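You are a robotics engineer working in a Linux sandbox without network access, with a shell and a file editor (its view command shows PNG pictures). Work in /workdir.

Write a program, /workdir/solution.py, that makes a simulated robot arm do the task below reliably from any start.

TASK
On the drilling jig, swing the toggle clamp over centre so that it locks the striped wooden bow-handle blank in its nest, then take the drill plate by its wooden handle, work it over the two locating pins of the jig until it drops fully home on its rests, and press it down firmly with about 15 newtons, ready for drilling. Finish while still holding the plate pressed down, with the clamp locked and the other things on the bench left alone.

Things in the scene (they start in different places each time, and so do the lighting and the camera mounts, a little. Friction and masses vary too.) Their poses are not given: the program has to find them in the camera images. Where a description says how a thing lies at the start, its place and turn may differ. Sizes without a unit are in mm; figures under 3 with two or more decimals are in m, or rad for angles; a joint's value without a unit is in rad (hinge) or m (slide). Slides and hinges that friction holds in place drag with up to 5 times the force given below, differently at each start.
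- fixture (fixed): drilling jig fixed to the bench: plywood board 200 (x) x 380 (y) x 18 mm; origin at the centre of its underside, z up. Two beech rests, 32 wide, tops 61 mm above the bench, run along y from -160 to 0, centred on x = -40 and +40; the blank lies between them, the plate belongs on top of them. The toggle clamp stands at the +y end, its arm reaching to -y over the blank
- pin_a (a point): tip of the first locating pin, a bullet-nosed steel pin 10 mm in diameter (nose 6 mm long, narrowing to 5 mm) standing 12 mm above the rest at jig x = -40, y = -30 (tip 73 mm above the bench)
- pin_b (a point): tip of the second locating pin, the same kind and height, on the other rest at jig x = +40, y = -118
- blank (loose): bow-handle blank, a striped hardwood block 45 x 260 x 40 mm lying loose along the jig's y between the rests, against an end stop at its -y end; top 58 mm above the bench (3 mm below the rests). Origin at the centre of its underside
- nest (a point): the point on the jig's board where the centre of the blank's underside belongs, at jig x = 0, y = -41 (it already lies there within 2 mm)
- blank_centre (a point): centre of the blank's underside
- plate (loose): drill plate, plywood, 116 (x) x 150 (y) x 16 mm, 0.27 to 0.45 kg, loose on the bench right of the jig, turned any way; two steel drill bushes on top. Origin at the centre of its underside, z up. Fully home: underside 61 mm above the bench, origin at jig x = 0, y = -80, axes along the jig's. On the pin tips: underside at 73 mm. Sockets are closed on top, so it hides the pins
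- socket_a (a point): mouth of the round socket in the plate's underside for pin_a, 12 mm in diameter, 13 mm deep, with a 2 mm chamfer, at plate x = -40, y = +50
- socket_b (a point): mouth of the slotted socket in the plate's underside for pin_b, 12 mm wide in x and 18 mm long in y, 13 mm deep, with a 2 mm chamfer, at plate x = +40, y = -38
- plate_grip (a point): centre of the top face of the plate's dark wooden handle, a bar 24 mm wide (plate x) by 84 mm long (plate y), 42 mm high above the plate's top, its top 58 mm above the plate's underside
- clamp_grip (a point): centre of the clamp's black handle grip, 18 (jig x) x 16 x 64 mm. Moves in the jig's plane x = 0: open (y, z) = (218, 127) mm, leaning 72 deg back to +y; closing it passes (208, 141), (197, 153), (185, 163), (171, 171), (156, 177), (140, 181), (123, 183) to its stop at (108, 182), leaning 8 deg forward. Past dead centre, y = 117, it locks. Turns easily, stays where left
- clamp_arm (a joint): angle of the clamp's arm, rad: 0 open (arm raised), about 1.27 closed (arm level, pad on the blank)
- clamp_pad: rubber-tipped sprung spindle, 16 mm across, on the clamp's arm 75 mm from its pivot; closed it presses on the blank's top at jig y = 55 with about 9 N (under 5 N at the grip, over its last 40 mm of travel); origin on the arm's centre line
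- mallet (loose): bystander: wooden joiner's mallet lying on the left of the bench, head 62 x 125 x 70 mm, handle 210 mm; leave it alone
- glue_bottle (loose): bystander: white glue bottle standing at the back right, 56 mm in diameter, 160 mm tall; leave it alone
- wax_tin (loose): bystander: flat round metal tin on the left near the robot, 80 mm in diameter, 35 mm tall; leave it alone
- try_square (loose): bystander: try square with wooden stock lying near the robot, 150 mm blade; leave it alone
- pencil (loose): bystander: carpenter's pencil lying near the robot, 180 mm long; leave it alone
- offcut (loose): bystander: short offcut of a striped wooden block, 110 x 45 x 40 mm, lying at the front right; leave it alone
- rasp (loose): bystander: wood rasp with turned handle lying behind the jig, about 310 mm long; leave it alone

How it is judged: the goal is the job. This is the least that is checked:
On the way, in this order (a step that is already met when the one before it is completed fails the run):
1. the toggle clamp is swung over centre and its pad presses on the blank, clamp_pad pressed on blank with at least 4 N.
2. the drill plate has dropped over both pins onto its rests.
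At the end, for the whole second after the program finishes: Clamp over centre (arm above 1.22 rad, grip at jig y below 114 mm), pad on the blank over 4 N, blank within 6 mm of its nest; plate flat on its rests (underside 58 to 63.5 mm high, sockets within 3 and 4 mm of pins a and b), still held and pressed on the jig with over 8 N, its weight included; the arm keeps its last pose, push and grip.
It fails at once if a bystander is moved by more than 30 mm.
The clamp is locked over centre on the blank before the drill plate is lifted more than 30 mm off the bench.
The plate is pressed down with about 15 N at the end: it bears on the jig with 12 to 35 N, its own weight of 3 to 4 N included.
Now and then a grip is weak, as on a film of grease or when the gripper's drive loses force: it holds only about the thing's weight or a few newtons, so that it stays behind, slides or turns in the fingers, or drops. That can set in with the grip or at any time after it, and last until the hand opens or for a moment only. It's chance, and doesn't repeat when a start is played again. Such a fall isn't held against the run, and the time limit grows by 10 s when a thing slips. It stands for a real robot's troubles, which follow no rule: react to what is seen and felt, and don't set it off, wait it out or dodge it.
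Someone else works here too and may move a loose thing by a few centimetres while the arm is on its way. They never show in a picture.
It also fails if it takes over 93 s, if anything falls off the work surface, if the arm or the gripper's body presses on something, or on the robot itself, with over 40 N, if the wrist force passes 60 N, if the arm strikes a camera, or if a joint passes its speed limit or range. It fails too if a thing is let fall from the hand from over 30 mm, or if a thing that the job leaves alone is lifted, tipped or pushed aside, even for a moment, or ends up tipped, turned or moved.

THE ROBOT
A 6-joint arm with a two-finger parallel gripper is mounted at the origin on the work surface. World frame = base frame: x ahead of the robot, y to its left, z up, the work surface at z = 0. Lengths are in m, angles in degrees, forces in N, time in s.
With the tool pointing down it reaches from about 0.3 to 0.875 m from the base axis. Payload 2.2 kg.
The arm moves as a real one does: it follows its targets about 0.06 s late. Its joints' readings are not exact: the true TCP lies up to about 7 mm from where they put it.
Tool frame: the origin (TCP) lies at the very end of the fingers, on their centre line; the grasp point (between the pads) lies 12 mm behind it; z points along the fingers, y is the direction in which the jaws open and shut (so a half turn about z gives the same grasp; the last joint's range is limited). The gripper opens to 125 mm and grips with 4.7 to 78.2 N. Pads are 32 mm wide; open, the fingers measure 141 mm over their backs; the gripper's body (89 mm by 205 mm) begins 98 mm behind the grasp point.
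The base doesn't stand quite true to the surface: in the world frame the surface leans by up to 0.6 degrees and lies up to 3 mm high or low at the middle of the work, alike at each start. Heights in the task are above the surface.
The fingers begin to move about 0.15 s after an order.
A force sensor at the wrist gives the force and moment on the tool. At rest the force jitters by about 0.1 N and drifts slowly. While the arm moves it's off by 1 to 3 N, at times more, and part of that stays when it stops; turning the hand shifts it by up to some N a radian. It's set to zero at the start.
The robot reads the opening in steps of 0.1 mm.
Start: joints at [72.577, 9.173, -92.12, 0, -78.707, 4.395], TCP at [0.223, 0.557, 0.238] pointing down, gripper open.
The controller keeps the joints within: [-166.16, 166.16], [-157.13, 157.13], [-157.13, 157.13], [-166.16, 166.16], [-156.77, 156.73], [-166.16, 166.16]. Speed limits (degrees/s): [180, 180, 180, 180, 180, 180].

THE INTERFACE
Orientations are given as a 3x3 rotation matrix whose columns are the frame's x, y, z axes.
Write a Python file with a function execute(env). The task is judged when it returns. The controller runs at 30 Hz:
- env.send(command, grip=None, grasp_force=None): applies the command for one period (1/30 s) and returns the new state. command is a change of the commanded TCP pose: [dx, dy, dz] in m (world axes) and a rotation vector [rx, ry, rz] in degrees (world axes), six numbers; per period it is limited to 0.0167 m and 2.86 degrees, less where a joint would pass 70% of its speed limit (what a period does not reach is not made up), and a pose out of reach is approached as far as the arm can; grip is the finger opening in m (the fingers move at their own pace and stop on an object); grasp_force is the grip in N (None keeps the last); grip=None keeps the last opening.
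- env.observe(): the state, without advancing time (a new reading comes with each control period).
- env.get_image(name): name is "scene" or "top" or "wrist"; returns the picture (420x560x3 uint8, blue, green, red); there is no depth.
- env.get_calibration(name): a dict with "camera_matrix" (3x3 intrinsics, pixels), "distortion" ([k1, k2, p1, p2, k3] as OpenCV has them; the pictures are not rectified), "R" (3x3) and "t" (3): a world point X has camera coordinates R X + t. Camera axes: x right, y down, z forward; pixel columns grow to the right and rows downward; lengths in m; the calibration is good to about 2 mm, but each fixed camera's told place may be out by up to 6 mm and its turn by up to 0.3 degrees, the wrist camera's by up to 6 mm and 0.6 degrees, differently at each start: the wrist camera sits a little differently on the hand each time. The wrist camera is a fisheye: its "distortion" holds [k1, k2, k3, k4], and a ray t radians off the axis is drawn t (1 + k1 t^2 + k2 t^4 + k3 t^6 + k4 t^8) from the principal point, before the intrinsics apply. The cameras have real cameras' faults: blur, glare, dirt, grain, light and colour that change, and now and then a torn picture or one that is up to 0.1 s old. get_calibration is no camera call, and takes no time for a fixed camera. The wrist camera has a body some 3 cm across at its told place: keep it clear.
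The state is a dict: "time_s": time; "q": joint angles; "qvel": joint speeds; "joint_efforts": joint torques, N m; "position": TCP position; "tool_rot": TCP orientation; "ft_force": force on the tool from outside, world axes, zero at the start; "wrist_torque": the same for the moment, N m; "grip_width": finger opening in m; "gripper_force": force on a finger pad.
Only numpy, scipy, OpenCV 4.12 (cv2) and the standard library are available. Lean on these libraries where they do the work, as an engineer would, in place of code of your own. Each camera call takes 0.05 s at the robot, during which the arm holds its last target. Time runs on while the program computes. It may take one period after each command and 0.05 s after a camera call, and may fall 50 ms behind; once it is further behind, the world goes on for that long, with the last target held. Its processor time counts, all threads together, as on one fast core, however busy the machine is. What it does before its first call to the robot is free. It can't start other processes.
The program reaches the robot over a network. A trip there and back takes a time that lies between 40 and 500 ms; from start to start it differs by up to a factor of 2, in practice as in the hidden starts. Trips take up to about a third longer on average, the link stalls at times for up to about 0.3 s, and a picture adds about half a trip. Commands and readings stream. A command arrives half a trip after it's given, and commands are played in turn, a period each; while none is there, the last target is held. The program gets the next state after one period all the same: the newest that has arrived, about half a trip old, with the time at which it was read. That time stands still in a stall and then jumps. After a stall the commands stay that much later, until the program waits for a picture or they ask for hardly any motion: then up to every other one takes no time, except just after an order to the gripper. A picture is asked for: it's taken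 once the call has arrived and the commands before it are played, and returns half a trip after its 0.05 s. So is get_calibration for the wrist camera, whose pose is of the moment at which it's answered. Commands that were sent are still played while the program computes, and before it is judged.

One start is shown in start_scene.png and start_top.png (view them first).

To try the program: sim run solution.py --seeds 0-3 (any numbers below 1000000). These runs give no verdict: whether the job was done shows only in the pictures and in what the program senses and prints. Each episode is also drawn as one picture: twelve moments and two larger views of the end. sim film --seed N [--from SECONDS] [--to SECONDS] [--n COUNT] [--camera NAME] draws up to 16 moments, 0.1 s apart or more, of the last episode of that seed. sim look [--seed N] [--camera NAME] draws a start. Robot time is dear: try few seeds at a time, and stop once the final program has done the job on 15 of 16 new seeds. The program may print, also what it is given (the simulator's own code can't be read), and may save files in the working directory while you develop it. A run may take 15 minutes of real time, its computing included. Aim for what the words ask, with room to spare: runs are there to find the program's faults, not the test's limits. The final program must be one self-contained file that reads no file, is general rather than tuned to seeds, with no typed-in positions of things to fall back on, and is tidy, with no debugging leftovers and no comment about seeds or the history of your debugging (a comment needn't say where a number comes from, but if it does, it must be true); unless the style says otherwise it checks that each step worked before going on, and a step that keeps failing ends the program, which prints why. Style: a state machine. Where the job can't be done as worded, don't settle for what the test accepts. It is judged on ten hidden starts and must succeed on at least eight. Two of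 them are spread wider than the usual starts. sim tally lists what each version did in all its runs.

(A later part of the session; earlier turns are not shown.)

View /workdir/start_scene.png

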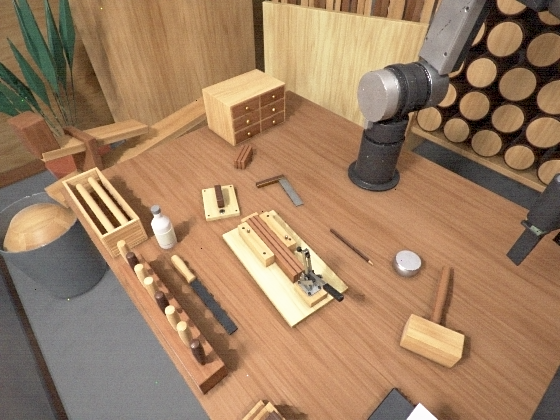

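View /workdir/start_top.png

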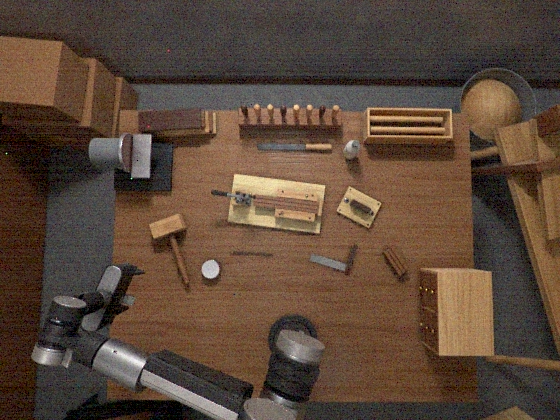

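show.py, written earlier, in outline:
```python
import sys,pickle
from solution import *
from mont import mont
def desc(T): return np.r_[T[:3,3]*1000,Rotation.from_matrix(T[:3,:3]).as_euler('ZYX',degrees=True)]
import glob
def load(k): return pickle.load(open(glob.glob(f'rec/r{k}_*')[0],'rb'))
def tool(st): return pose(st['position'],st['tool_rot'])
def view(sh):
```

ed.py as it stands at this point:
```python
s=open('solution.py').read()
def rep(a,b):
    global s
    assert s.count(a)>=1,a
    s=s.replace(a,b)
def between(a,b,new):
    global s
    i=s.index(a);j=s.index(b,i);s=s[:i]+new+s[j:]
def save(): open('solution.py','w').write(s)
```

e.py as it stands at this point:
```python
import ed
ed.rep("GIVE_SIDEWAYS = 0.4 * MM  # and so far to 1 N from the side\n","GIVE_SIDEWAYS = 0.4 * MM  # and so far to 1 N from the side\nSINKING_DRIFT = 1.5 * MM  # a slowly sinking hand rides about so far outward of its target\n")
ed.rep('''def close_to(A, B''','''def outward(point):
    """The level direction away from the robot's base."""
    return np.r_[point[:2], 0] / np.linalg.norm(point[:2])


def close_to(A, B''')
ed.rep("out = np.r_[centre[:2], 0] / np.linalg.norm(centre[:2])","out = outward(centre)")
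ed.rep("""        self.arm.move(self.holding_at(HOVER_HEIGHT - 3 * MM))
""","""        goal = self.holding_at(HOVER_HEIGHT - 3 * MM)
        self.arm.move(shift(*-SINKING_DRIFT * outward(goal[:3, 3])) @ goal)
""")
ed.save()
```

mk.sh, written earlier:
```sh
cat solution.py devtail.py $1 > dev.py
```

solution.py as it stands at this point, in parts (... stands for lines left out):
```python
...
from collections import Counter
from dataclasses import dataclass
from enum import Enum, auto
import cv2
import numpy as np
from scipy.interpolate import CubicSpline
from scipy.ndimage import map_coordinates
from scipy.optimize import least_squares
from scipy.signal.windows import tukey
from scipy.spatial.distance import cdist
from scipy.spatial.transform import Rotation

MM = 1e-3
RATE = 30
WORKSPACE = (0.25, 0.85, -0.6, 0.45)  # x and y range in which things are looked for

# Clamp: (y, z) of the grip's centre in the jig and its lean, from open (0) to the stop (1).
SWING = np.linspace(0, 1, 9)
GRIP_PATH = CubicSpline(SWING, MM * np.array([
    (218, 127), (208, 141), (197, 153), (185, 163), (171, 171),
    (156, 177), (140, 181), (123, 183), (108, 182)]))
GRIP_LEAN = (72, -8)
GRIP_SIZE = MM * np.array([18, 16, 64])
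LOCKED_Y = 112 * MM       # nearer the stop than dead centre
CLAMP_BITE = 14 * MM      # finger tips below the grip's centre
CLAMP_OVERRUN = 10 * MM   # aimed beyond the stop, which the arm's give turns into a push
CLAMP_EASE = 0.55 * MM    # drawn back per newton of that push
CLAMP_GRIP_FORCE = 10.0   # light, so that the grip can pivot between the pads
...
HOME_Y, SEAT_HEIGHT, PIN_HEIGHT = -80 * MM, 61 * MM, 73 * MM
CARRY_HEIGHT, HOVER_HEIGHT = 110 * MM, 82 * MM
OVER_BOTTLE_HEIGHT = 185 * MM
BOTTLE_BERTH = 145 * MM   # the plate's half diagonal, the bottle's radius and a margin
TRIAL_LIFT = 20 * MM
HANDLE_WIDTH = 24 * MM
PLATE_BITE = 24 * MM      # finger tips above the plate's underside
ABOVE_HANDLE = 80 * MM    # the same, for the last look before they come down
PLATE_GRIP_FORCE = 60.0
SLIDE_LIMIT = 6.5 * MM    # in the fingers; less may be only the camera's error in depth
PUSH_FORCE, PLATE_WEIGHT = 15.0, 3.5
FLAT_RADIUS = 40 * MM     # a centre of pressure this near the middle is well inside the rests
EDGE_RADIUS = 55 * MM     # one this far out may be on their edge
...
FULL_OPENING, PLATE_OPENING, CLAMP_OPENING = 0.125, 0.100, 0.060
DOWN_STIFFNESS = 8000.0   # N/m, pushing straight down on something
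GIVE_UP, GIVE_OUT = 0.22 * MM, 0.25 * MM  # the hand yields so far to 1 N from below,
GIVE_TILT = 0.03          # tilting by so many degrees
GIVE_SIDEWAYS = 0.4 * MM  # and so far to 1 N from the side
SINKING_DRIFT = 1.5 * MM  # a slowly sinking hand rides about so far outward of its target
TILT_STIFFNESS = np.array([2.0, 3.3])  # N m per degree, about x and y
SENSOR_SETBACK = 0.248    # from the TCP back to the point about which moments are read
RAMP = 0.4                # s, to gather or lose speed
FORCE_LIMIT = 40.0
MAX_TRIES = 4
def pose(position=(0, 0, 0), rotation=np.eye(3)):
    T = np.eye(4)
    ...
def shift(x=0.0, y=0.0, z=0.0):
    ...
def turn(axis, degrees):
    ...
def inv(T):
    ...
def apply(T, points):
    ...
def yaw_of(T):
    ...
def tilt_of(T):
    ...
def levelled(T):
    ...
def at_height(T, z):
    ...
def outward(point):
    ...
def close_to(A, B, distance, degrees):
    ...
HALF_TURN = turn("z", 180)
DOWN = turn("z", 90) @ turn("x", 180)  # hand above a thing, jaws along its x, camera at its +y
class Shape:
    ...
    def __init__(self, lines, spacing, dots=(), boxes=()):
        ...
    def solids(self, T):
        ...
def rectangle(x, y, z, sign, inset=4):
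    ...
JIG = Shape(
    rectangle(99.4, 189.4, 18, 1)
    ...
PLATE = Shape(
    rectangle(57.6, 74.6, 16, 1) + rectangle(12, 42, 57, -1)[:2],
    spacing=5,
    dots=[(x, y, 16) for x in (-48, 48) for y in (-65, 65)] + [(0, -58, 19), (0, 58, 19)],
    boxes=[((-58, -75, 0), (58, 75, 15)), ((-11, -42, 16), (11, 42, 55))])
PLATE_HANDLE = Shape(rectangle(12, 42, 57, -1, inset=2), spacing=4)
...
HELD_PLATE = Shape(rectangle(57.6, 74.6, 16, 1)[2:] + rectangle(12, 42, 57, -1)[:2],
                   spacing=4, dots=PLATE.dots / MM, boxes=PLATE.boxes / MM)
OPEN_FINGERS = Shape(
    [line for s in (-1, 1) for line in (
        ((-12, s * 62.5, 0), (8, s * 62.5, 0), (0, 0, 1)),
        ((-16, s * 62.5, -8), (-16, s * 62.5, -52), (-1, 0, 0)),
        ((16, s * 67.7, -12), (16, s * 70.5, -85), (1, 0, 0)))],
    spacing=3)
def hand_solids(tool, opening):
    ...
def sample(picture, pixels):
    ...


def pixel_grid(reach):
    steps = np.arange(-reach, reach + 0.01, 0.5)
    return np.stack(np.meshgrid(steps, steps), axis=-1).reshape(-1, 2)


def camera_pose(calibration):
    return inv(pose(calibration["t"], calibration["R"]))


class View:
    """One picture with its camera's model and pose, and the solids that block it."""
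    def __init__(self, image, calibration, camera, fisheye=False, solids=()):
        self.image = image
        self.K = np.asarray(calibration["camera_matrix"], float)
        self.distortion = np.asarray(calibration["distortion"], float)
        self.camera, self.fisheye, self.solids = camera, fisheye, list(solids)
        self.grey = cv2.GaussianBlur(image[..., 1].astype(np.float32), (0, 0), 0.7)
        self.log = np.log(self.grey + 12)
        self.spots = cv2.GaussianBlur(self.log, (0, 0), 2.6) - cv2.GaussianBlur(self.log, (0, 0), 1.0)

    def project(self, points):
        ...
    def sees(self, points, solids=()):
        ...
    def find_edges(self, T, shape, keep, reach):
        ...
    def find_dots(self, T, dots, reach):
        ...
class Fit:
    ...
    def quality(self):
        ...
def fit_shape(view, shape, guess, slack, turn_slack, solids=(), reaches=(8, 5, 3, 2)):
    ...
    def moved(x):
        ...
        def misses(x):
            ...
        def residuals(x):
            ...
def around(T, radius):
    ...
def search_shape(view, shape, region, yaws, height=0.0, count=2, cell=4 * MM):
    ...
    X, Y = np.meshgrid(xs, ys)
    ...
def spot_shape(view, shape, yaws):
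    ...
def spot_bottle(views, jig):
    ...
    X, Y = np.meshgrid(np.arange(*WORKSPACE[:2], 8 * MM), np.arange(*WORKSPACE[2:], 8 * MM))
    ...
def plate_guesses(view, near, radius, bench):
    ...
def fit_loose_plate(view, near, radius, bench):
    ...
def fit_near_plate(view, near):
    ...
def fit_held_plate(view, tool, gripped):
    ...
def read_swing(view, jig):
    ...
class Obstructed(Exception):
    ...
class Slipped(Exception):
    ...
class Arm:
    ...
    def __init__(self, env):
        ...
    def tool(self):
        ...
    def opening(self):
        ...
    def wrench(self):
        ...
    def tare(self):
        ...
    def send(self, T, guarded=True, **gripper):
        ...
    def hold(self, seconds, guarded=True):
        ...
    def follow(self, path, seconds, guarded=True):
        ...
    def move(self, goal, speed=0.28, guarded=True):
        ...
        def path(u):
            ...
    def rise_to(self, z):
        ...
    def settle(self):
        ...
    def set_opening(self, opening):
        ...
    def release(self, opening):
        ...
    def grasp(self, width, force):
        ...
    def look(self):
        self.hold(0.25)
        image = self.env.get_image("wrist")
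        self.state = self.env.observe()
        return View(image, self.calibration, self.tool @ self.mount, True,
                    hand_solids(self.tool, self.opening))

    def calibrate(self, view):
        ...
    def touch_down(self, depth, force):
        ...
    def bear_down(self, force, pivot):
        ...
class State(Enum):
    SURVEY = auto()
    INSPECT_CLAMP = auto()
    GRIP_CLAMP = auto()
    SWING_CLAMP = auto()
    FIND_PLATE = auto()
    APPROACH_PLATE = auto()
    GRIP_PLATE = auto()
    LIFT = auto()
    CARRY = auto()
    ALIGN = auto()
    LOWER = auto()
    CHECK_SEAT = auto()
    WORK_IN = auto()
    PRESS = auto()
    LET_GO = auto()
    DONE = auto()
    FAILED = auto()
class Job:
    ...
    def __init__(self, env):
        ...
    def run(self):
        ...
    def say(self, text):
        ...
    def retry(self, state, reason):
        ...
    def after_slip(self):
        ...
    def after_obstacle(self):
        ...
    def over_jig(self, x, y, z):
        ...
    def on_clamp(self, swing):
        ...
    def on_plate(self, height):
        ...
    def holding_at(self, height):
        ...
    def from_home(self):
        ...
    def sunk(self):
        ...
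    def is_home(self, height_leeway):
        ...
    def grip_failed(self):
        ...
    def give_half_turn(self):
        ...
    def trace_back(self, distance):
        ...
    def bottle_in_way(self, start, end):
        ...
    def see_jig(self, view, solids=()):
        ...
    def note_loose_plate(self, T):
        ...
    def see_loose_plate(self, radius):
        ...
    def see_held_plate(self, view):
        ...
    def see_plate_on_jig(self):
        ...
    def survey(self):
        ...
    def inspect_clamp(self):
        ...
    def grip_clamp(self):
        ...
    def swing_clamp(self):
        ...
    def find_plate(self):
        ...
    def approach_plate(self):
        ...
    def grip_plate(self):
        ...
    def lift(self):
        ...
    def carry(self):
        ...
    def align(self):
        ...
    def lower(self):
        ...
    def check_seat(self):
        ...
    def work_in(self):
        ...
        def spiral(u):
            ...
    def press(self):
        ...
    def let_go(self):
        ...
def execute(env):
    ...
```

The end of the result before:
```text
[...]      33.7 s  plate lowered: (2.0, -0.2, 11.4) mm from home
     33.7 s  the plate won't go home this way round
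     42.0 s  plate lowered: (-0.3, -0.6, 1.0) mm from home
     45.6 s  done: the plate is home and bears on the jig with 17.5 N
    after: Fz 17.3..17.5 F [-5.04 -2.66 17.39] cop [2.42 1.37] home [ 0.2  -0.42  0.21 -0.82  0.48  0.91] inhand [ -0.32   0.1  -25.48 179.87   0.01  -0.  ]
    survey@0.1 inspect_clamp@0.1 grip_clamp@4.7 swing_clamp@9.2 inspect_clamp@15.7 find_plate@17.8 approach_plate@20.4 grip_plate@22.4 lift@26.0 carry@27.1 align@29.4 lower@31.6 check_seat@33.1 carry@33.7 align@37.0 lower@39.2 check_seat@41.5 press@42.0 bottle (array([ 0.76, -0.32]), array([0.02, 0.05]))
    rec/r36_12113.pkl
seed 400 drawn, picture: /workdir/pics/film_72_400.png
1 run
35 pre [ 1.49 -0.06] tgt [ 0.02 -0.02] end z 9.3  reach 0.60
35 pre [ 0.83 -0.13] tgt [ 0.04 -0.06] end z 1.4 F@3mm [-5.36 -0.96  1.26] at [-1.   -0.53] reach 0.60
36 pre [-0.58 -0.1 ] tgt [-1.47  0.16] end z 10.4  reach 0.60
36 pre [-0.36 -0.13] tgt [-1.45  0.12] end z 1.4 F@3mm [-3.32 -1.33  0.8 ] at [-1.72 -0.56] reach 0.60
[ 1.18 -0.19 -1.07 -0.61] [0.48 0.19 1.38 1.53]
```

```bash
cd /workdir && cp solution.py final4.py && sim run solution.py --seeds 500-507 2>&1 | grep -v drawn
```

```text
seed 500: ran (46.78 s, 1.4 s of it while the program computed)
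  peaks (forces smoothed over 0.04 s; joint_speed as a share of its limit): {'wrist_N': 18.36, 'joint_speed': 0.54}; upsets: ['plate was moved 22 mm at 20.6 s']
  printed:
     17.6 s  clamp locked: its grip is seen at y = 107 mm
     32.7 s  plate lowered: (-0.2, -0.2, 10.2) mm from home
     32.7 s  the plate won't go home this way round
     41.5 s  plate lowered: (-0.2, -0.6, -3.7) mm from home
     45.3 s  done: the plate is home and bears on the jig with 20.3 N
seed 501: ran (39.87 s, 0.99 s of it while the program computed)
  peaks (forces smoothed over 0.04 s; joint_speed as a share of its limit): {'wrist_N': 19.91, 'joint_speed': 0.28}
  printed:
     17.2 s  clamp locked: its grip is seen at y = 110 mm
     34.0 s  plate lowered: (0.3, -0.5, 0.1) mm from home
     38.4 s  done: the plate is home and bears on the jig with 20.0 N
seed 502: ran (46.53 s, 0.98 s of it while the program computed)
  peaks (forces smoothed over 0.04 s; joint_speed as a share of its limit): {'wrist_N': 20.34, 'joint_speed': 0.42}; upsets: ['plate was moved 20 mm at 19.2 s']
  printed:
     17.4 s  clamp locked: its grip is seen at y = 110 mm
     32.8 s  plate lowered: (0.8, 0.5, 10.4) mm from home
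     32.8 s  the plate won't go home this way round
     41.5 s  plate lowered: (0.0, -0.5, -0.1) mm from home
     45.0 s  done: the plate is home and bears on the jig with 18.4 N
seed 503: ran (41.64 s, 2.15 s of it while the program computed)
  peaks (forces smoothed over 0.04 s; joint_speed as a share of its limit): {'wrist_N': 19.49, 'joint_speed': 0.37}
  printed:
     17.0 s  clamp locked: its grip is seen at y = 109 mm
     36.5 s  plate lowered: (0.1, -0.6, -0.2) mm from home
     40.2 s  done: the plate is home and bears on the jig with 18.9 N
seed 504: ran (52.13 s, 0.96 s of it while the program computed)
  peaks (forces smoothed over 0.04 s; joint_speed as a share of its limit): {'wrist_N': 20.5, 'joint_speed': 0.56}
  printed:
     19.0 s  clamp locked: its grip is seen at y = 107 mm
     35.2 s  plate lowered: (1.1, -0.5, 11.6) mm from home
     35.2 s  the plate won't go home this way round
     45.2 s  plate lowered: (0.3, -0.4, -0.4) mm from home
     50.5 s  done: the plate is home and bears on the jig with 19.7 N
seed 505: ran (51.98 s, 1.03 s of it while the program computed)
  peaks (forces smoothed over 0.04 s; joint_speed as a share of its limit): {'wrist_N': 19.49, 'joint_speed': 0.42}
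  printed:
     18.2 s  clamp locked: its grip is seen at y = 109 mm
     35.9 s  plate lowered: (0.9, -1.0, 9.1) mm from home
     35.9 s  the plate won't go home this way round
     45.2 s  plate lowered: (0.0, -0.1, -1.9) mm from home
     50.4 s  done: the plate is home and bears on the jig with 20.0 N
seed 506: ran (30.62 s, 4.04 s of it while the program computed)
  peaks (forces smoothed over 0.04 s; joint_speed as a share of its limit): {'wrist_N': 12.17, 'joint_speed': 0.3}; upsets: ['plate was moved 34 mm at 22.9 s']
  printed:
      4.7 s  the wrist camera doesn't show the jig and its clamp
      5.8 s  the wrist camera doesn't show the jig and its clamp
     19.7 s  the wrist camera doesn't show the jig and its clamp
     20.9 s  clamp locked: its grip is seen at y = 107 mm
     23.4 s  the wrist camera doesn't show the plate
     25.0 s  the wrist camera doesn't show the plate
     26.7 s  the wrist camera doesn't show the plate
     28.4 s  giving up: the wrist camera doesn't show the plate, 4 times
seed 507: ran (39.56 s, 0.92 s of it while the program computed)
  peaks (forces smoothed over 0.04 s; joint_speed as a share of its limit): {'wrist_N': 20.15, 'joint_speed': 0.25}
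  printed:
     18.1 s  clamp locked: its grip is seen at y = 108 mm
     34.3 s  plate lowered: (0.6, -0.4, 1.0) mm from home
     38.1 s  done: the plate is home and bears on the jig with 18.3 N
8 run
```

```bash
cd /workdir && ls pics/film_*_506.png; sh mk.sh; sim run dev.py --seeds 506 2>&1 | tail -16; python3 show.py 37 fits | cut -c1-200
```

```text
pics/film_80_506.png
seed 506: ran (22.38 s, 1.23 s of it while the program computed)
  peaks (forces smoothed over 0.04 s; joint_speed as a share of its limit): {'wrist_N': 12.9, 'joint_speed': 0.26}
  printed:
      4.7 s  the wrist camera doesn't show the jig and its clamp
      5.8 s  the wrist camera doesn't show the jig and its clamp
     19.7 s  the wrist camera doesn't show the jig and its clamp
     20.9 s  giving up: the wrist camera doesn't show the jig and its clamp, 4 times
    survey@0.1 inspect_clamp@0.1 inspect_clamp@4.7 inspect_clamp@5.8 grip_clamp@6.9 swing_clamp@11.8 inspect_clamp@17.4 inspect_clamp@19.7 bottle (array([ 0.71, -0.26]), array([0.02, 0.02]))
    rec/r37_24516.pkl
seed 506 drawn, picture: /workdir/pics/film_81_506.png
1 run
2 inspect_clamp 4.7 fingers [453.24  41.32 266.98  86.89   0.05 179.59] rel [ 2.8  -1.28 -6.64  0.15 -0.06 -0.25] 1.0 0
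2 inspect_clamp 4.7 jig [540.29   7.46   0.76  -2.58  -0.01   0.01] rel [  86.68  -26.59 -259.81    0.37    0.15   -0.  ] 0.63 0
3 inspect_clamp 5.8 jig [539.49   7.61   1.03  -2.64  -0.02   0.02] rel [  85.35    3.84 -259.42    0.39    0.15   -0.01] 0.65 0
4 inspect_clamp 6.9 jig [540.26   8.49  -1.2   -2.61  -0.03   0.07] rel [  86.54   35.43 -261.59    0.42    0.11    0.09] 0.85 2
5 grip_clamp 9.2 jig [544.07   8.47  -0.15  -2.87  -0.03   0.07] rel [   2.36 -217.26 -202.31   -0.27    0.14    0.01] 0.76 0
6 inspect_clamp 19.7 jig [538.99   6.8    0.71  -2.8    0.01   0.03] rel [  82.74   27.65 -259.55    0.04    0.19   -0.09] 0.55 0
7 inspect_clamp 20.9 jig [539.89   8.69   2.02  -2.55  -0.01   0.05] rel [  84.47   60.68 -257.9     0.31    0.11   -0.01] 0.63 2
```

```bash
cd /workdir && python3 show.py 37 im 2 3 4 5 6 7
```

View /workdir/pics/a.png

View /workdir/pics/film_80_506.png

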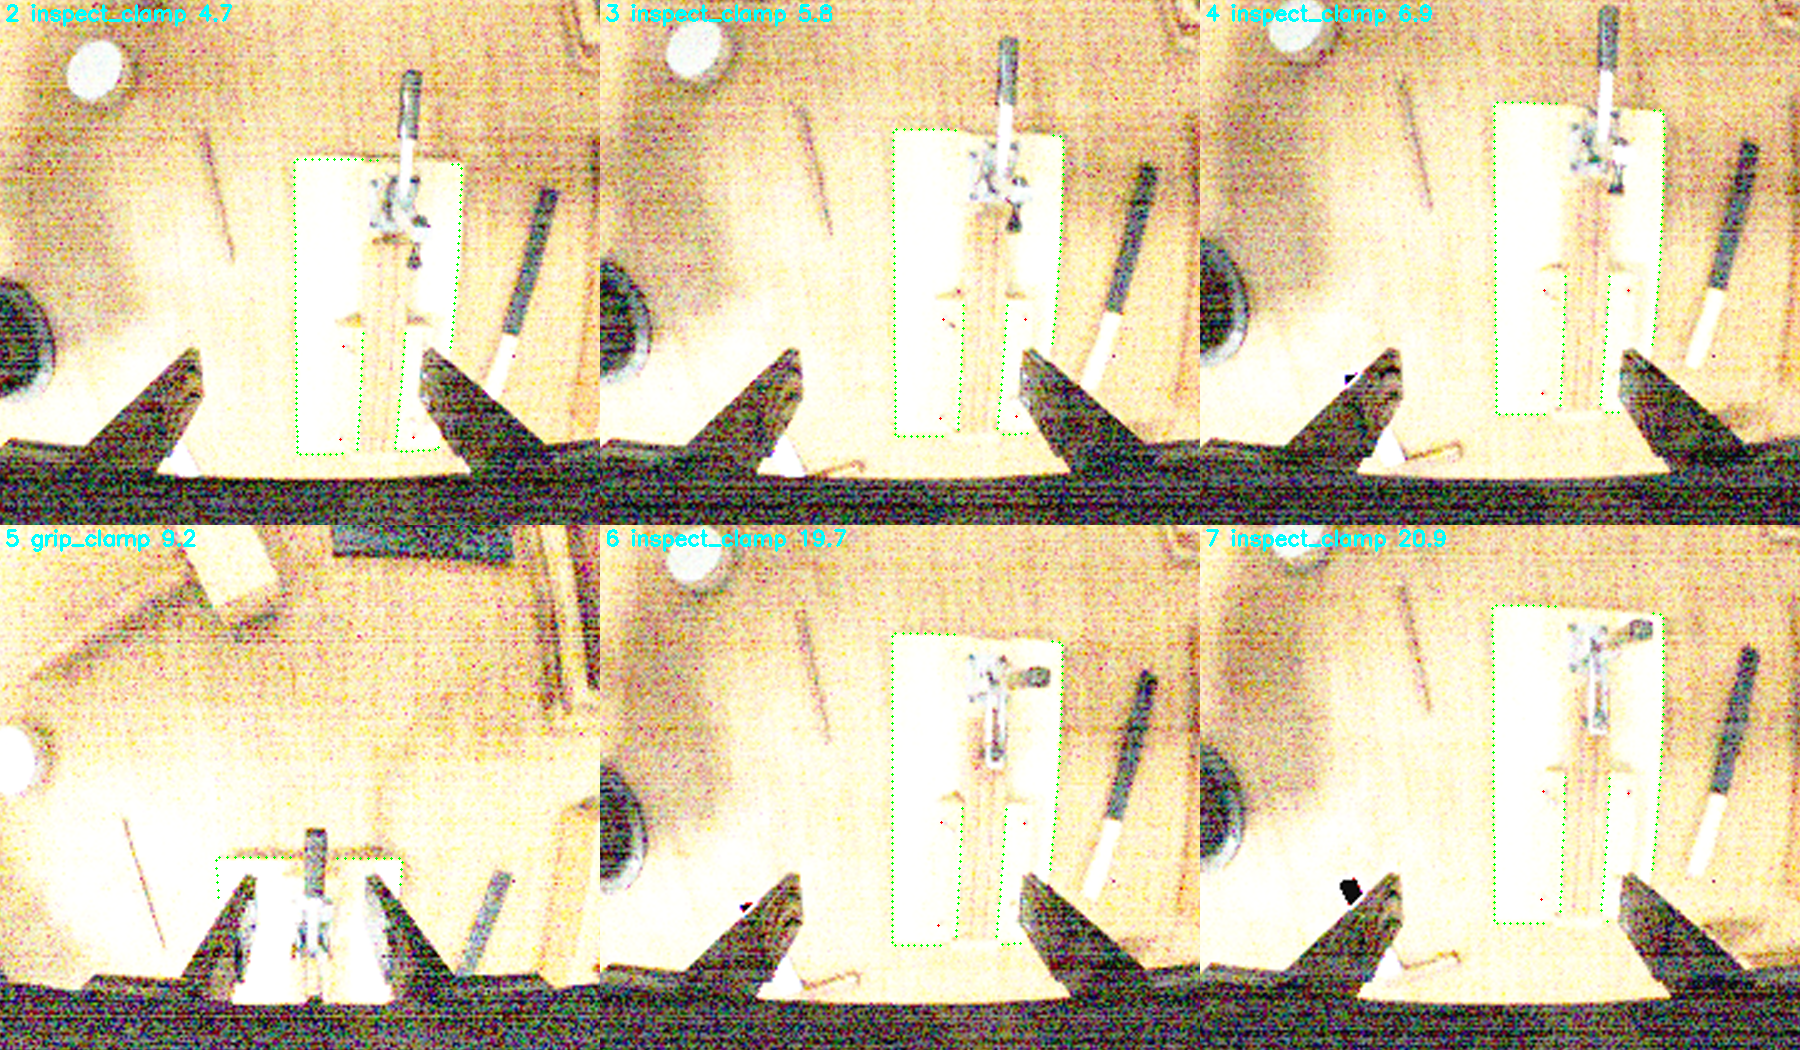

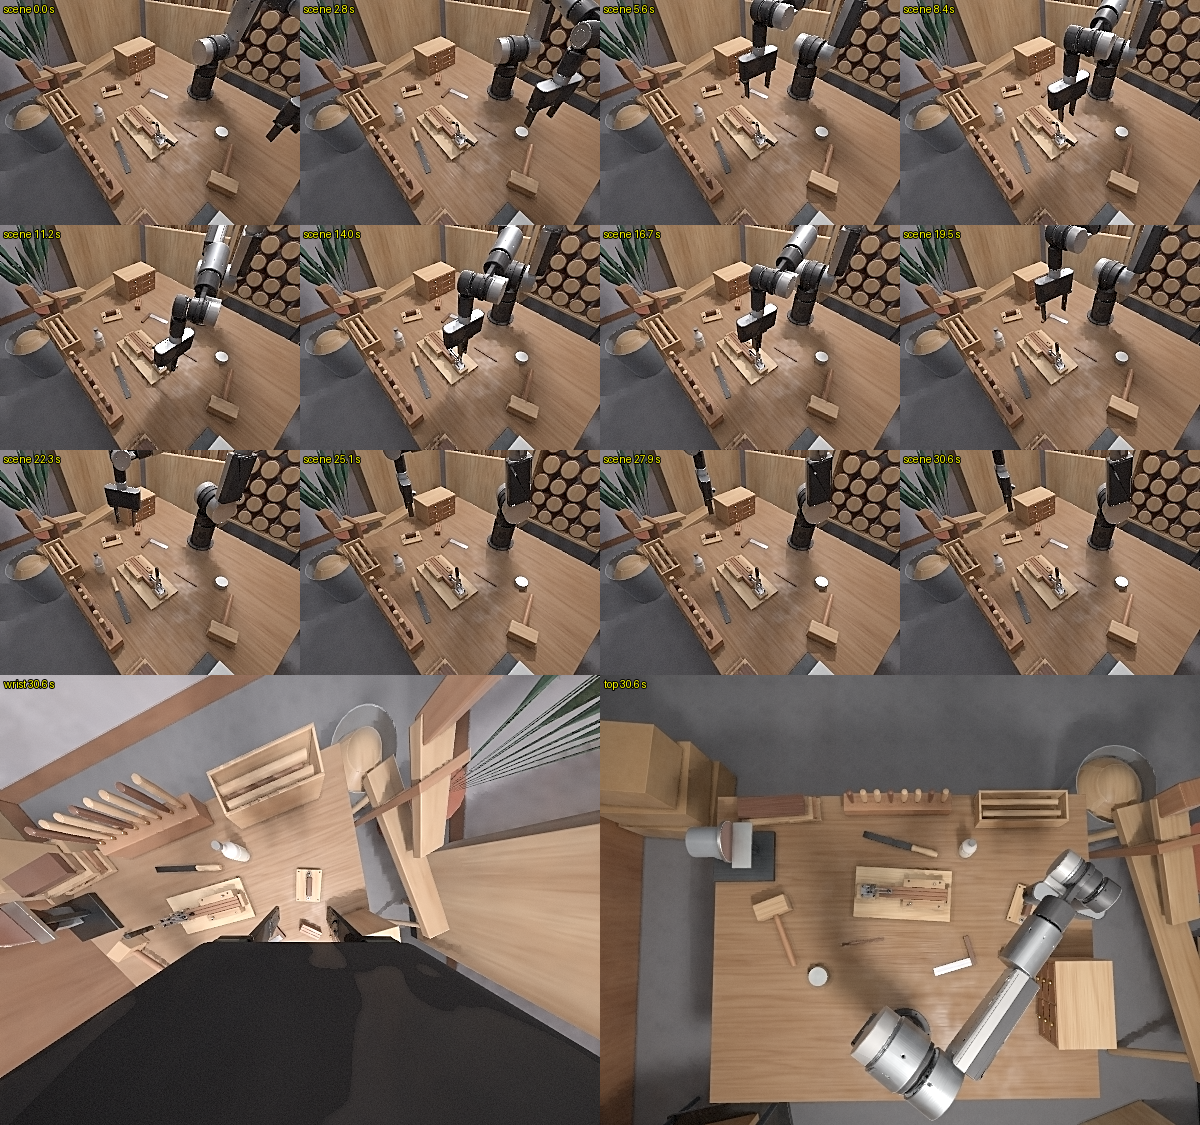

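```bash
cd /workdir && cat > t21.py <<'EOF'
from show import *
from scipy.ndimage import median_filter
for k in list(range(0,12))+list(range(21,30))+[34,35,37]:
    R=load(k);o=[]
    for sh in R['shots']:
        if sh[1]!='wrist': continue
        im=sh[2][100:250,200:360].astype(float)
        n=np.median(np.abs(cv2.Laplacian(sh[2][:250,:,1].astype(np.float32),-1)))/0.6745/4.47
        o.append((n,*(np.mean(im>=250,axis=(0,1))),np.median(im[...,1]),np.median(im[...,0])))
    o=np.array(o);print(k,o.mean(0),o.max(0))
R=load(37)
sh=R['shots'][6]
ims=[cv2.cvtColor(cv2.resize(cv2.GaussianBlur(x.astype(np.float32),(0,0),.7)[80:290,160:400],None,fx=2.5,fy=2.5).clip(0,255).astype(np.uint8),cv2.COLOR_GRAY2BGR) for x in (sh[2][...,0],sh[2][...,1],sh[2][...,:2].mean(2))]
ims+= [cv2.resize(R['shots'][i][2],(600,525)) for i in (0,1,6)]
mont(ims,'pics/a.png',3)
EOF
python3 t21.py
```

View /workdir/pics/a.png

```text
0 [  0.66   0.     0.     0.   152.2  122.8 ] [  0.66   0.     0.     0.02 162.   131.  ]
1 [  1.     0.     0.08   0.15 182.53 147.07] [  1.     0.01   0.22   0.29 200.   162.  ]
2 [  4.05   0.     0.     0.01 134.67 111.28] [  5.31   0.01   0.01   0.04 173.   142.  ]
3 [  1.6    0.     0.01   0.07 158.82 130.47] [  1.99   0.02   0.02   0.16 168.   138.  ]
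4 [  1.42   0.     0.     0.   159.36 138.82] [  1.66   0.     0.     0.   168.   154.  ]
5 [  0.66   0.     0.     0.   114.93  93.29] [  0.66   0.     0.     0.01 143.   114.  ]
6 [  0.81   0.     0.01   0.05 168.45 135.73] [  1.     0.02   0.05   0.12 189.   149.  ]
7 [  0.66   0.01   0.03   0.08 181.71 163.79] [  0.66   0.03   0.08   0.16 195.   176.  ]
8 [  1.89   0.     0.01   0.04 172.63 132.16] [  2.65   0.01   0.1    0.15 193.   146.  ]
9 [  0.66   0.     0.     0.05 165.17 128.33] [  0.66   0.01   0.02   0.13 181.   141.  ]
10 [  0.66   0.     0.01   0.08 167.06 131.56] [  0.66   0.     0.04   0.16 176.   141.  ]
11 [  2.27   0.     0.     0.   123.42  99.83] [  2.99   0.     0.     0.   163.   130.  ]
21 [  1.18   0.     0.     0.04 170.   147.79] [  1.33   0.     0.01   0.11 183.   162.  ]
22 [  0.73   0.     0.01   0.05 160.47 129.87] [  1.     0.02   0.02   0.1  174.   140.  ]
23 [  2.21   0.     0.02   0.09 173.2  137.07] [  2.65   0.02   0.12   0.21 194.   153.  ]
24 [  0.66   0.     0.01   0.05 167.   138.13] [  0.66   0.02   0.02   0.1  174.   144.  ]
25 [  0.71   0.     0.01   0.06 170.33 137.53] [  1.     0.     0.04   0.15 193.   156.  ]
26 [  0.73   0.     0.02   0.1  164.7  132.43] [  1.     0.02   0.08   0.21 175.   139.  ]
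27 [  1.59   0.01   0.08   0.1  178.8  154.63] [  1.66   0.04   0.23   0.28 207.   181.  ]
28 [  0.75   0.06   0.18   0.28 205.44 163.25] [  1.     0.16   0.33   0.51 228.   183.  ]
29 [  2.1    0.     0.01   0.06 153.92 121.58] [  2.32   0.02   0.03   0.13 168.   131.  ]
34 [  2.15   0.02   0.15   0.23 196.09 152.87] [  2.65   0.11   0.24   0.48 221.   172.  ]
35 [  0.66   0.05   0.16   0.32 224.2  195.8 ] [  0.66   0.13   0.24   0.45 232.   210.  ]
37 [  9.62   0.14   0.44   0.66 246.   206.83] [ 10.61   0.16   0.53   0.74 250.   219.  ]
```

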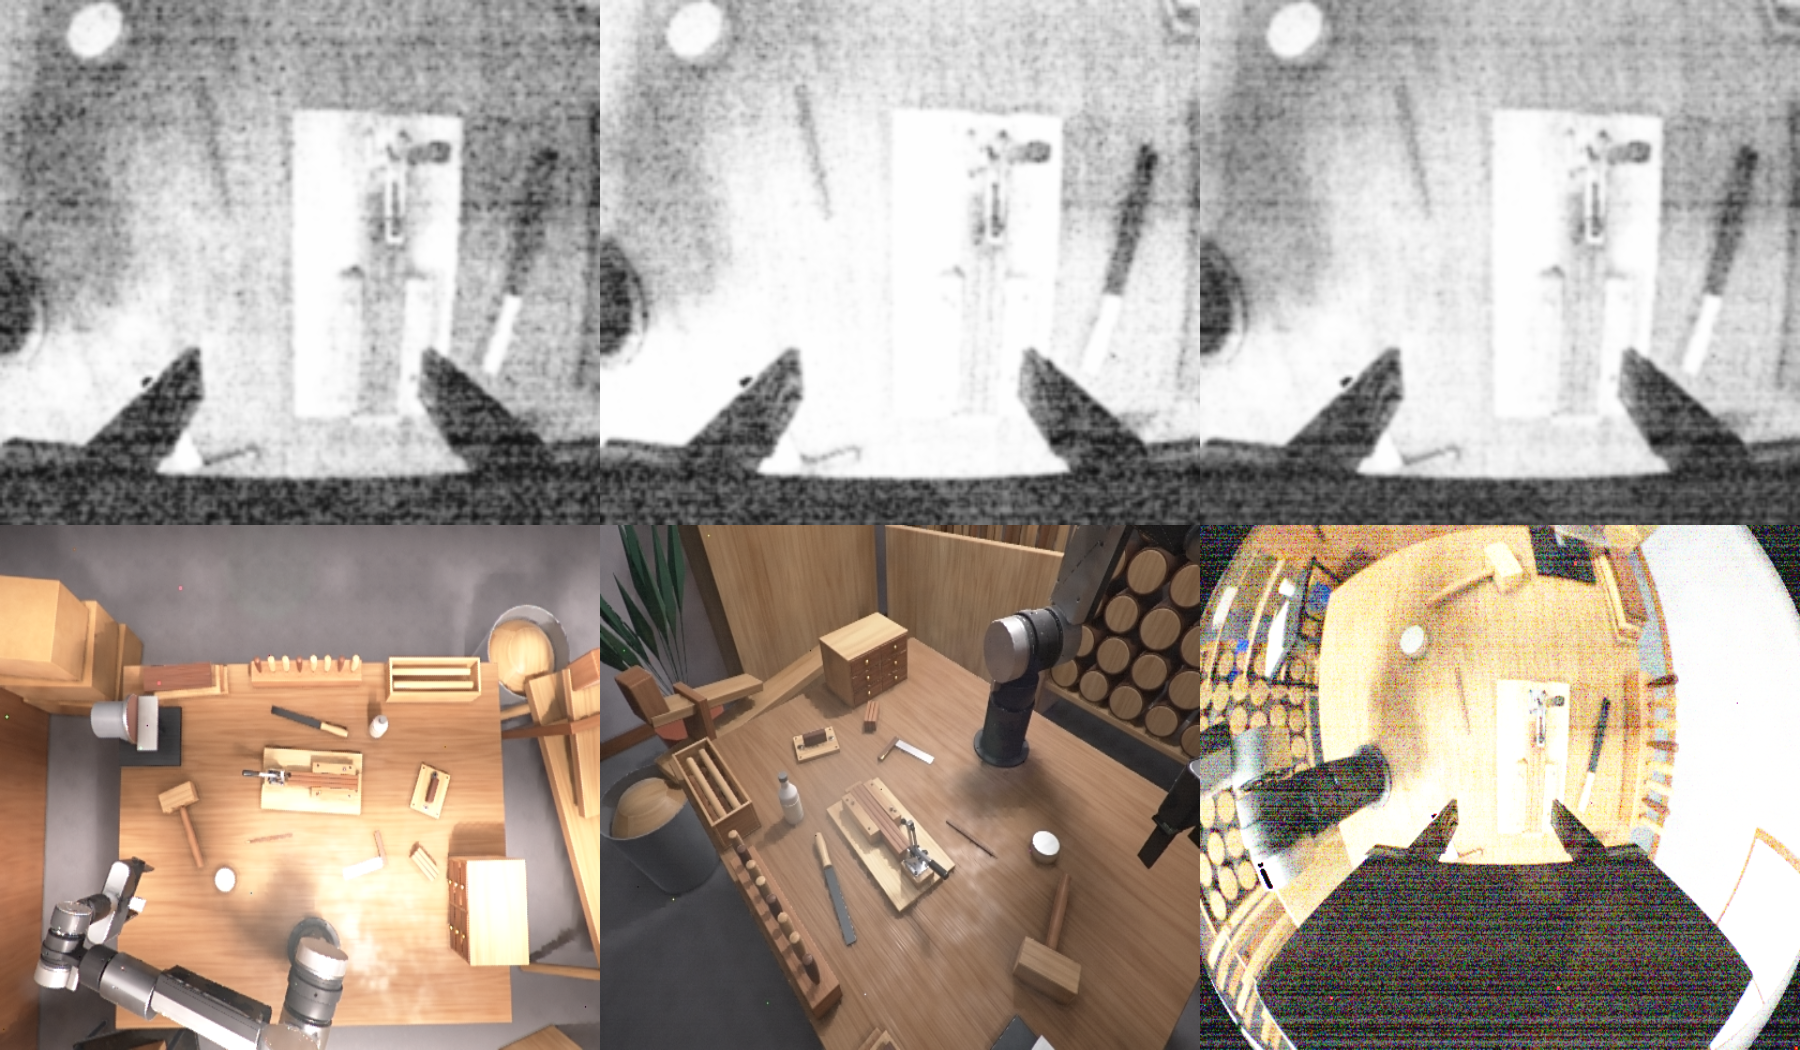

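```bash
cd /workdir && cat > t22.py <<'EOF'
from show import *
import solution as S
def mk(sh,w):
    im=sh[2].astype(np.float32)@np.float32(w);im=np.dstack([im]*3)
    return View(im,sh[4],tool(sh[3])@sh[5],True,hand_solids(tool(sh[3]),sh[3]['grip_width']))
W=[(0,1,0),(.5,.5,0),(.7,.3,0),(1,0,0)]
tot=[[] for w in W]
for k in list(range(4,12))+list(range(21,30))+[34,35,37]:
    R=load(k);line=[]
    for wi,w in enumerate(W):
        J=[];P=[];H=[];Z=[];X=[]
        for i,sh in enumerate(R['shots']):
            if sh[1]!='wrist' or i<3: continue
            v=mk(sh,w);F=[f for f in R['fits'] if f[0]==i];pl=None
            for nm in ('plate','held','jig'):
                c=[f for f in F if f[1]==nm]
                if not c: continue
                f=max(c,key=lambda f:f[4]+.1*f[5])
                if nm=='plate' and sh[0] in('find_plate','approach_plate') and f[4]>.5:
                    r=fit_shape(v,PLATE,f[3],30,8);P.append((r.support,r.dots))
                if nm=='held':
                    r=fit_shape(v,HELD_PLATE,f[3],15,(.2,.2,2),reaches=(5,3,2));H.append((r.support,r.dots));pl=r.pose;Z.append(desc(DOWN@inv(tool(sh[3]))@r.pose)[2])
                if nm=='jig':
                    r=fit_shape(v,JIG,f[3],10,(.2,.2,3),PLATE.solids(pl) if pl is not None else (),reaches=(5,3,2));J.append((r.support,r.dots))
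                    if sh[0]=='press': X=desc(inv(r.pose@shift(0,HOME_Y,SEAT_HEIGHT))@pl)[:3]
        m=lambda A:np.mean(A,0) if len(A) else np.full(2,np.nan)
        row=np.r_[m(J)[0],m(P),m(H),np.median(Z) if Z else np.nan,X if len(X) else [np.nan]*3];tot[wi].append(row)
        line.append('J%.2f P%.2f/%.1f H%.2f/%.1f z%.1f [%.1f %.1f %.1f]'%tuple(row))
    print(k,*line,sep=' | ')
for w,t in zip(W,tot): print(w,np.nanmean(t,0),np.nanstd(t,0))
EOF
python3 t22.py
```

```text
4 | J1.00 P1.00/5.5 H0.83/3.0 z-23.6 [1.3 -0.5 1.1] | J0.99 P1.00/5.5 H0.82/3.0 z-23.6 [1.4 -0.5 1.5] | J0.99 P1.00/5.5 H0.82/3.0 z-23.6 [1.4 -0.5 1.7] | J0.99 P1.00/5.0 H0.81/3.0 z-23.6 [1.4 -0.5 2.1]
5 | J1.00 P0.94/5.0 H0.71/3.0 z-23.6 [1.7 -0.2 0.8] | J1.00 P0.93/4.5 H0.71/3.0 z-23.7 [1.8 -0.3 0.7] | J1.00 P0.93/4.0 H0.71/2.9 z-23.7 [1.8 -0.3 0.6] | J1.00 P0.93/3.5 H0.72/2.9 z-23.9 [1.9 -0.4 0.6]
6 | J1.00 P0.98/4.5 H0.79/3.0 z-25.7 [1.4 -0.1 -0.4] | J1.00 P0.95/4.5 H0.81/3.0 z-25.9 [1.3 -0.1 -0.5] | J1.00 P0.95/4.5 H0.80/3.0 z-25.9 [1.2 -0.1 -0.6] | J1.00 P0.95/4.5 H0.79/3.0 z-26.1 [1.2 -0.1 -0.7]
7 | J0.99 P0.96/5.5 H0.85/3.0 z-24.8 [1.3 0.1 0.0] | J0.99 P0.98/4.5 H0.87/3.0 z-24.9 [1.3 0.0 0.1] | J0.99 P0.98/4.5 H0.88/3.0 z-25.0 [1.3 0.0 0.1] | J0.99 P0.99/4.0 H0.88/3.0 z-25.1 [1.3 -0.0 0.0]
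8 | J1.00 P0.93/3.8 H0.76/3.0 z-25.0 [2.1 0.3 -0.1] | J1.00 P0.94/3.0 H0.77/3.0 z-25.2 [2.1 0.3 -0.1] | J1.00 P0.94/3.0 H0.77/3.0 z-25.3 [2.0 0.3 -0.1] | J1.00 P0.94/2.8 H0.78/2.9 z-25.5 [1.9 0.4 -0.2]
9 | J1.00 P0.96/5.0 H0.87/3.0 z-22.9 [1.4 0.3 0.6] | J1.00 P0.96/5.0 H0.85/3.0 z-22.8 [1.4 0.1 1.0] | J1.00 P0.97/5.0 H0.84/3.0 z-22.8 [1.4 0.1 1.3] | J1.00 P0.96/4.2 H0.83/3.0 z-22.8 [1.4 -0.1 1.6]
10 | J1.00 P0.83/5.2 H0.75/3.0 z-22.7 [1.1 0.1 1.3] | J1.00 P0.84/4.8 H0.73/3.0 z-22.6 [1.0 0.4 1.3] | J1.00 P0.84/4.8 H0.75/3.0 z-22.5 [0.9 0.5 1.3] | J1.00 P0.84/4.8 H0.75/3.0 z-22.3 [0.8 0.8 1.3]
11 | J0.99 P0.89/5.2 H0.84/3.7 z-25.7 [-0.0 -0.3 1.6] | J0.99 P0.88/5.2 H0.86/3.7 z-26.0 [-0.1 -0.4 1.4] | J0.99 P0.88/5.2 H0.86/3.7 z-26.1 [-0.2 -0.5 1.2] | J0.99 P0.88/5.0 H0.85/3.7 z-26.3 [-0.3 -0.5 0.9]
21 | J0.99 P0.98/4.0 H0.83/3.0 z-25.0 [1.2 0.3 0.9] | J1.00 P0.97/3.5 H0.81/3.0 z-24.9 [1.2 0.2 1.5] | J1.00 P0.96/3.5 H0.80/3.0 z-24.9 [1.2 0.2 1.8] | J1.00 P0.94/2.5 H0.79/3.0 z-24.8 [1.2 0.1 2.5]
22 | J1.00 P0.98/5.0 H0.81/2.8 z-24.3 [1.6 0.2 0.5] | J1.00 P0.99/5.0 H0.80/2.8 z-24.3 [1.6 0.2 0.7] | J1.00 P0.99/5.0 H0.79/2.8 z-24.4 [1.7 0.2 0.8] | J1.00 P0.98/5.0 H0.78/2.8 z-24.5 [1.7 0.2 0.9]
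23 | J0.99 P0.97/5.5 H0.83/3.0 z-26.7 [1.4 0.2 -0.3] | J0.99 P0.99/5.5 H0.84/3.0 z-26.9 [1.4 0.2 0.2] | J0.99 P0.99/5.5 H0.83/3.0 z-26.9 [1.4 0.2 0.4] | J0.99 P0.99/5.0 H0.84/3.0 z-26.9 [1.5 0.2 0.8]
24 | J1.00 P0.95/5.0 H0.78/3.0 z-27.5 [1.2 -0.4 -0.4] | J1.00 P0.95/5.0 H0.80/3.0 z-27.5 [1.1 -0.3 -0.5] | J1.00 P0.96/5.0 H0.80/3.0 z-27.5 [1.0 -0.3 -0.5] | J1.00 P0.97/4.5 H0.79/3.0 z-27.7 [1.0 -0.3 -0.6]
25 | J1.00 P1.00/5.5 H0.79/3.0 z-25.3 [1.6 -0.0 0.5] | J1.00 P1.00/4.0 H0.80/3.0 z-25.5 [1.6 -0.0 0.3] | J1.00 P1.00/4.0 H0.80/2.8 z-25.6 [1.5 -0.0 0.2] | J1.00 P1.00/3.0 H0.79/2.8 z-25.9 [1.5 0.0 0.0]
26 | J1.00 P0.97/4.5 H0.84/3.0 z-29.9 [0.7 -0.4 -0.6] | J1.00 P0.97/4.5 H0.84/3.0 z-29.9 [0.7 -0.4 -0.0] | J1.00 P0.97/4.5 H0.83/3.0 z-29.8 [0.7 -0.4 0.2] | J1.00 P0.97/4.0 H0.83/3.0 z-29.8 [0.8 -0.4 0.6]
27 | J1.00 P0.99/4.5 H0.91/3.0 z-28.9 [2.2 0.5 -2.1] | J1.00 P1.00/4.0 H0.92/3.0 z-29.2 [2.3 0.2 -1.8] | J1.00 P0.99/3.5 H0.93/3.0 z-29.2 [2.3 0.1 -1.8] | J1.00 P0.99/3.5 H0.92/3.0 z-29.4 [2.3 -0.1 -1.8]
28 | J0.97 P0.95/4.3 H0.70/2.9 z-29.2 [1.3 -0.3 -2.3] | J1.00 P0.95/4.3 H0.77/2.9 z-29.7 [1.3 -0.3 -1.9] | J1.00 P0.95/4.0 H0.81/3.0 z-29.9 [1.3 -0.3 -1.9] | J1.00 P0.98/4.0 H0.87/3.0 z-30.2 [1.1 -0.3 -1.8]
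29 | J1.00 P1.00/5.0 H0.81/3.0 z-25.7 [1.6 -0.4 -0.5] | J1.00 P1.00/5.0 H0.80/3.0 z-25.8 [1.5 -0.4 -0.4] | J1.00 P1.00/4.0 H0.78/3.0 z-25.9 [1.5 -0.5 -0.3] | J1.00 P1.00/3.5 H0.77/3.0 z-26.1 [1.4 -0.4 -0.2]
34 | J1.00 P0.90/4.2 H0.78/2.3 z-28.7 [1.3 -0.7 -2.3] | J1.00 P0.91/4.2 H0.80/2.5 z-28.8 [1.2 -0.7 -1.4] | J1.00 P0.91/4.2 H0.80/2.7 z-28.8 [1.2 -0.7 -1.0] | J1.00 P0.92/4.2 H0.81/2.8 z-28.8 [1.2 -0.7 -0.4]
35 | J0.95 P0.87/2.5 H0.71/2.6 z-24.5 [0.2 -0.5 0.2] | J0.97 P0.91/2.0 H0.71/2.7 z-24.4 [0.2 -0.5 0.9] | J0.97 P0.95/2.0 H0.70/2.7 z-24.3 [0.2 -0.6 1.3] | J0.98 P0.95/2.0 H0.69/2.7 z-24.3 [0.1 -0.6 1.8]
37 | J0.69 Pnan/nan Hnan/nan znan [nan nan nan] | J0.94 Pnan/nan Hnan/nan znan [nan nan nan] | J0.95 Pnan/nan Hnan/nan znan [nan nan nan] | J0.95 Pnan/nan Hnan/nan znan [nan nan nan]
(0, 1, 0) [  0.98   0.95   4.73   0.8    2.96 -25.78   1.31  -0.09  -0.08] [0.07 0.05 0.73 0.06 0.25 2.11 0.53 0.33 1.12]
(0.5, 0.5, 0) [  0.99   0.95   4.43   0.81   2.98 -25.87   1.28  -0.12   0.16] [0.01 0.04 0.85 0.05 0.21 2.18 0.55 0.33 1.04]
(0.7, 0.3, 0) [  0.99   0.96   4.3    0.81   2.97 -25.91   1.26  -0.14   0.25] [0.01 0.04 0.86 0.05 0.2  2.21 0.57 0.34 1.06]
(1, 0, 0) [  0.99   0.96   3.95   0.8    2.97 -25.99   1.23  -0.15   0.39] [0.01 0.04 0.88 0.05 0.2  2.27 0.59 0.36 1.17]
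```

```bash
cd /workdir && cat > t23.py <<'EOF'
from show import *
for k in list(range(0,12))+list(range(21,30))+[34,35,37]:
    R=load(k);o=[np.median(np.abs(cv2.Laplacian(sh[2][...,1],cv2.CV_32F)))/3 for sh in R['shots'] if sh[1]=='wrist']
    print(k,'%.1f %.1f'%(np.mean(o),np.max(o)),end=' | ')
EOF
python3 t23.py
cat > e.py <<'EOF'
import ed
ed.rep("""        self.grey = cv2.GaussianBlur(image[..., 1].astype(np.float32), (0, 0), 0.7)
""","""        blue_green = image[..., :2].mean(axis=2, dtype=np.float32)  # red clips first on wood
        self.grey = cv2.GaussianBlur(blue_green, (0, 0), 0.7)
""")
ed.rep('''def camera_pose(calibration):''','''def grain(image):
    """The picture's noise, roughly, in grey levels."""
    return np.median(np.abs(cv2.Laplacian(image[..., 1], cv2.CV_32F))) / 3


def camera_pose(calibration):''')
ed.rep('''        self.hold(0.25)
        image = self.env.get_image("wrist")
        self.state = self.env.observe()
        return View(image, self.calibration, self.tool @ self.mount, True,
''','''        """The view from the wrist, averaged over several pictures if they are grainy."""
        self.hold(0.25)
        images = [self.env.get_image("wrist")]
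        count = min(4, round((grain(images[0]) / USABLE_GRAIN) ** 2))
        images += [self.env.get_image("wrist") for _ in range(count - 1)]
        self.state = self.env.observe()
        return View(np.mean(images, axis=0), self.calibration, self.tool @ self.mount, True,
''')
ed.rep("in which things are looked for\n","in which things are looked for\nUSABLE_GRAIN = 6.0  # grey levels\n")
ed.save()
EOF
python3 e.py; python3 -m pyflakes solution.py
cat >> devtail.py <<'EOF'
_look=Arm.look
def _rec_look(self):
    n=len(REC['shots']);v=_look(self);raw=[s[2] for s in REC['shots'][n:]]
    last=list(REC['shots'][-1]);last[2]=np.round(v.image).astype(np.uint8);REC['shots'][n:]=[tuple(last)+(raw,)];return v
Arm.look=_rec_look
EOF
```

```text
0 0.5 0.7 | 1 1.0 1.0 | 2 4.7 6.0 | 3 1.6 2.0 | 4 1.5 1.7 | 5 0.6 0.7 | 6 0.8 1.0 | 7 0.7 0.7 | 8 2.1 3.0 | 9 0.7 0.7 | 10 0.6 0.7 | 11 2.4 3.3 | 21 1.2 1.3 | 22 0.7 0.7 | 23 2.4 3.0 | 24 0.7 0.7 | 25 0.7 0.7 | 26 0.7 0.7 | 27 1.9 2.0 | 28 0.7 0.7 | 29 2.3 2.7 | 34 2.4 3.3 | 35 0.6 0.7 | 37 15.6 16.3 |
```

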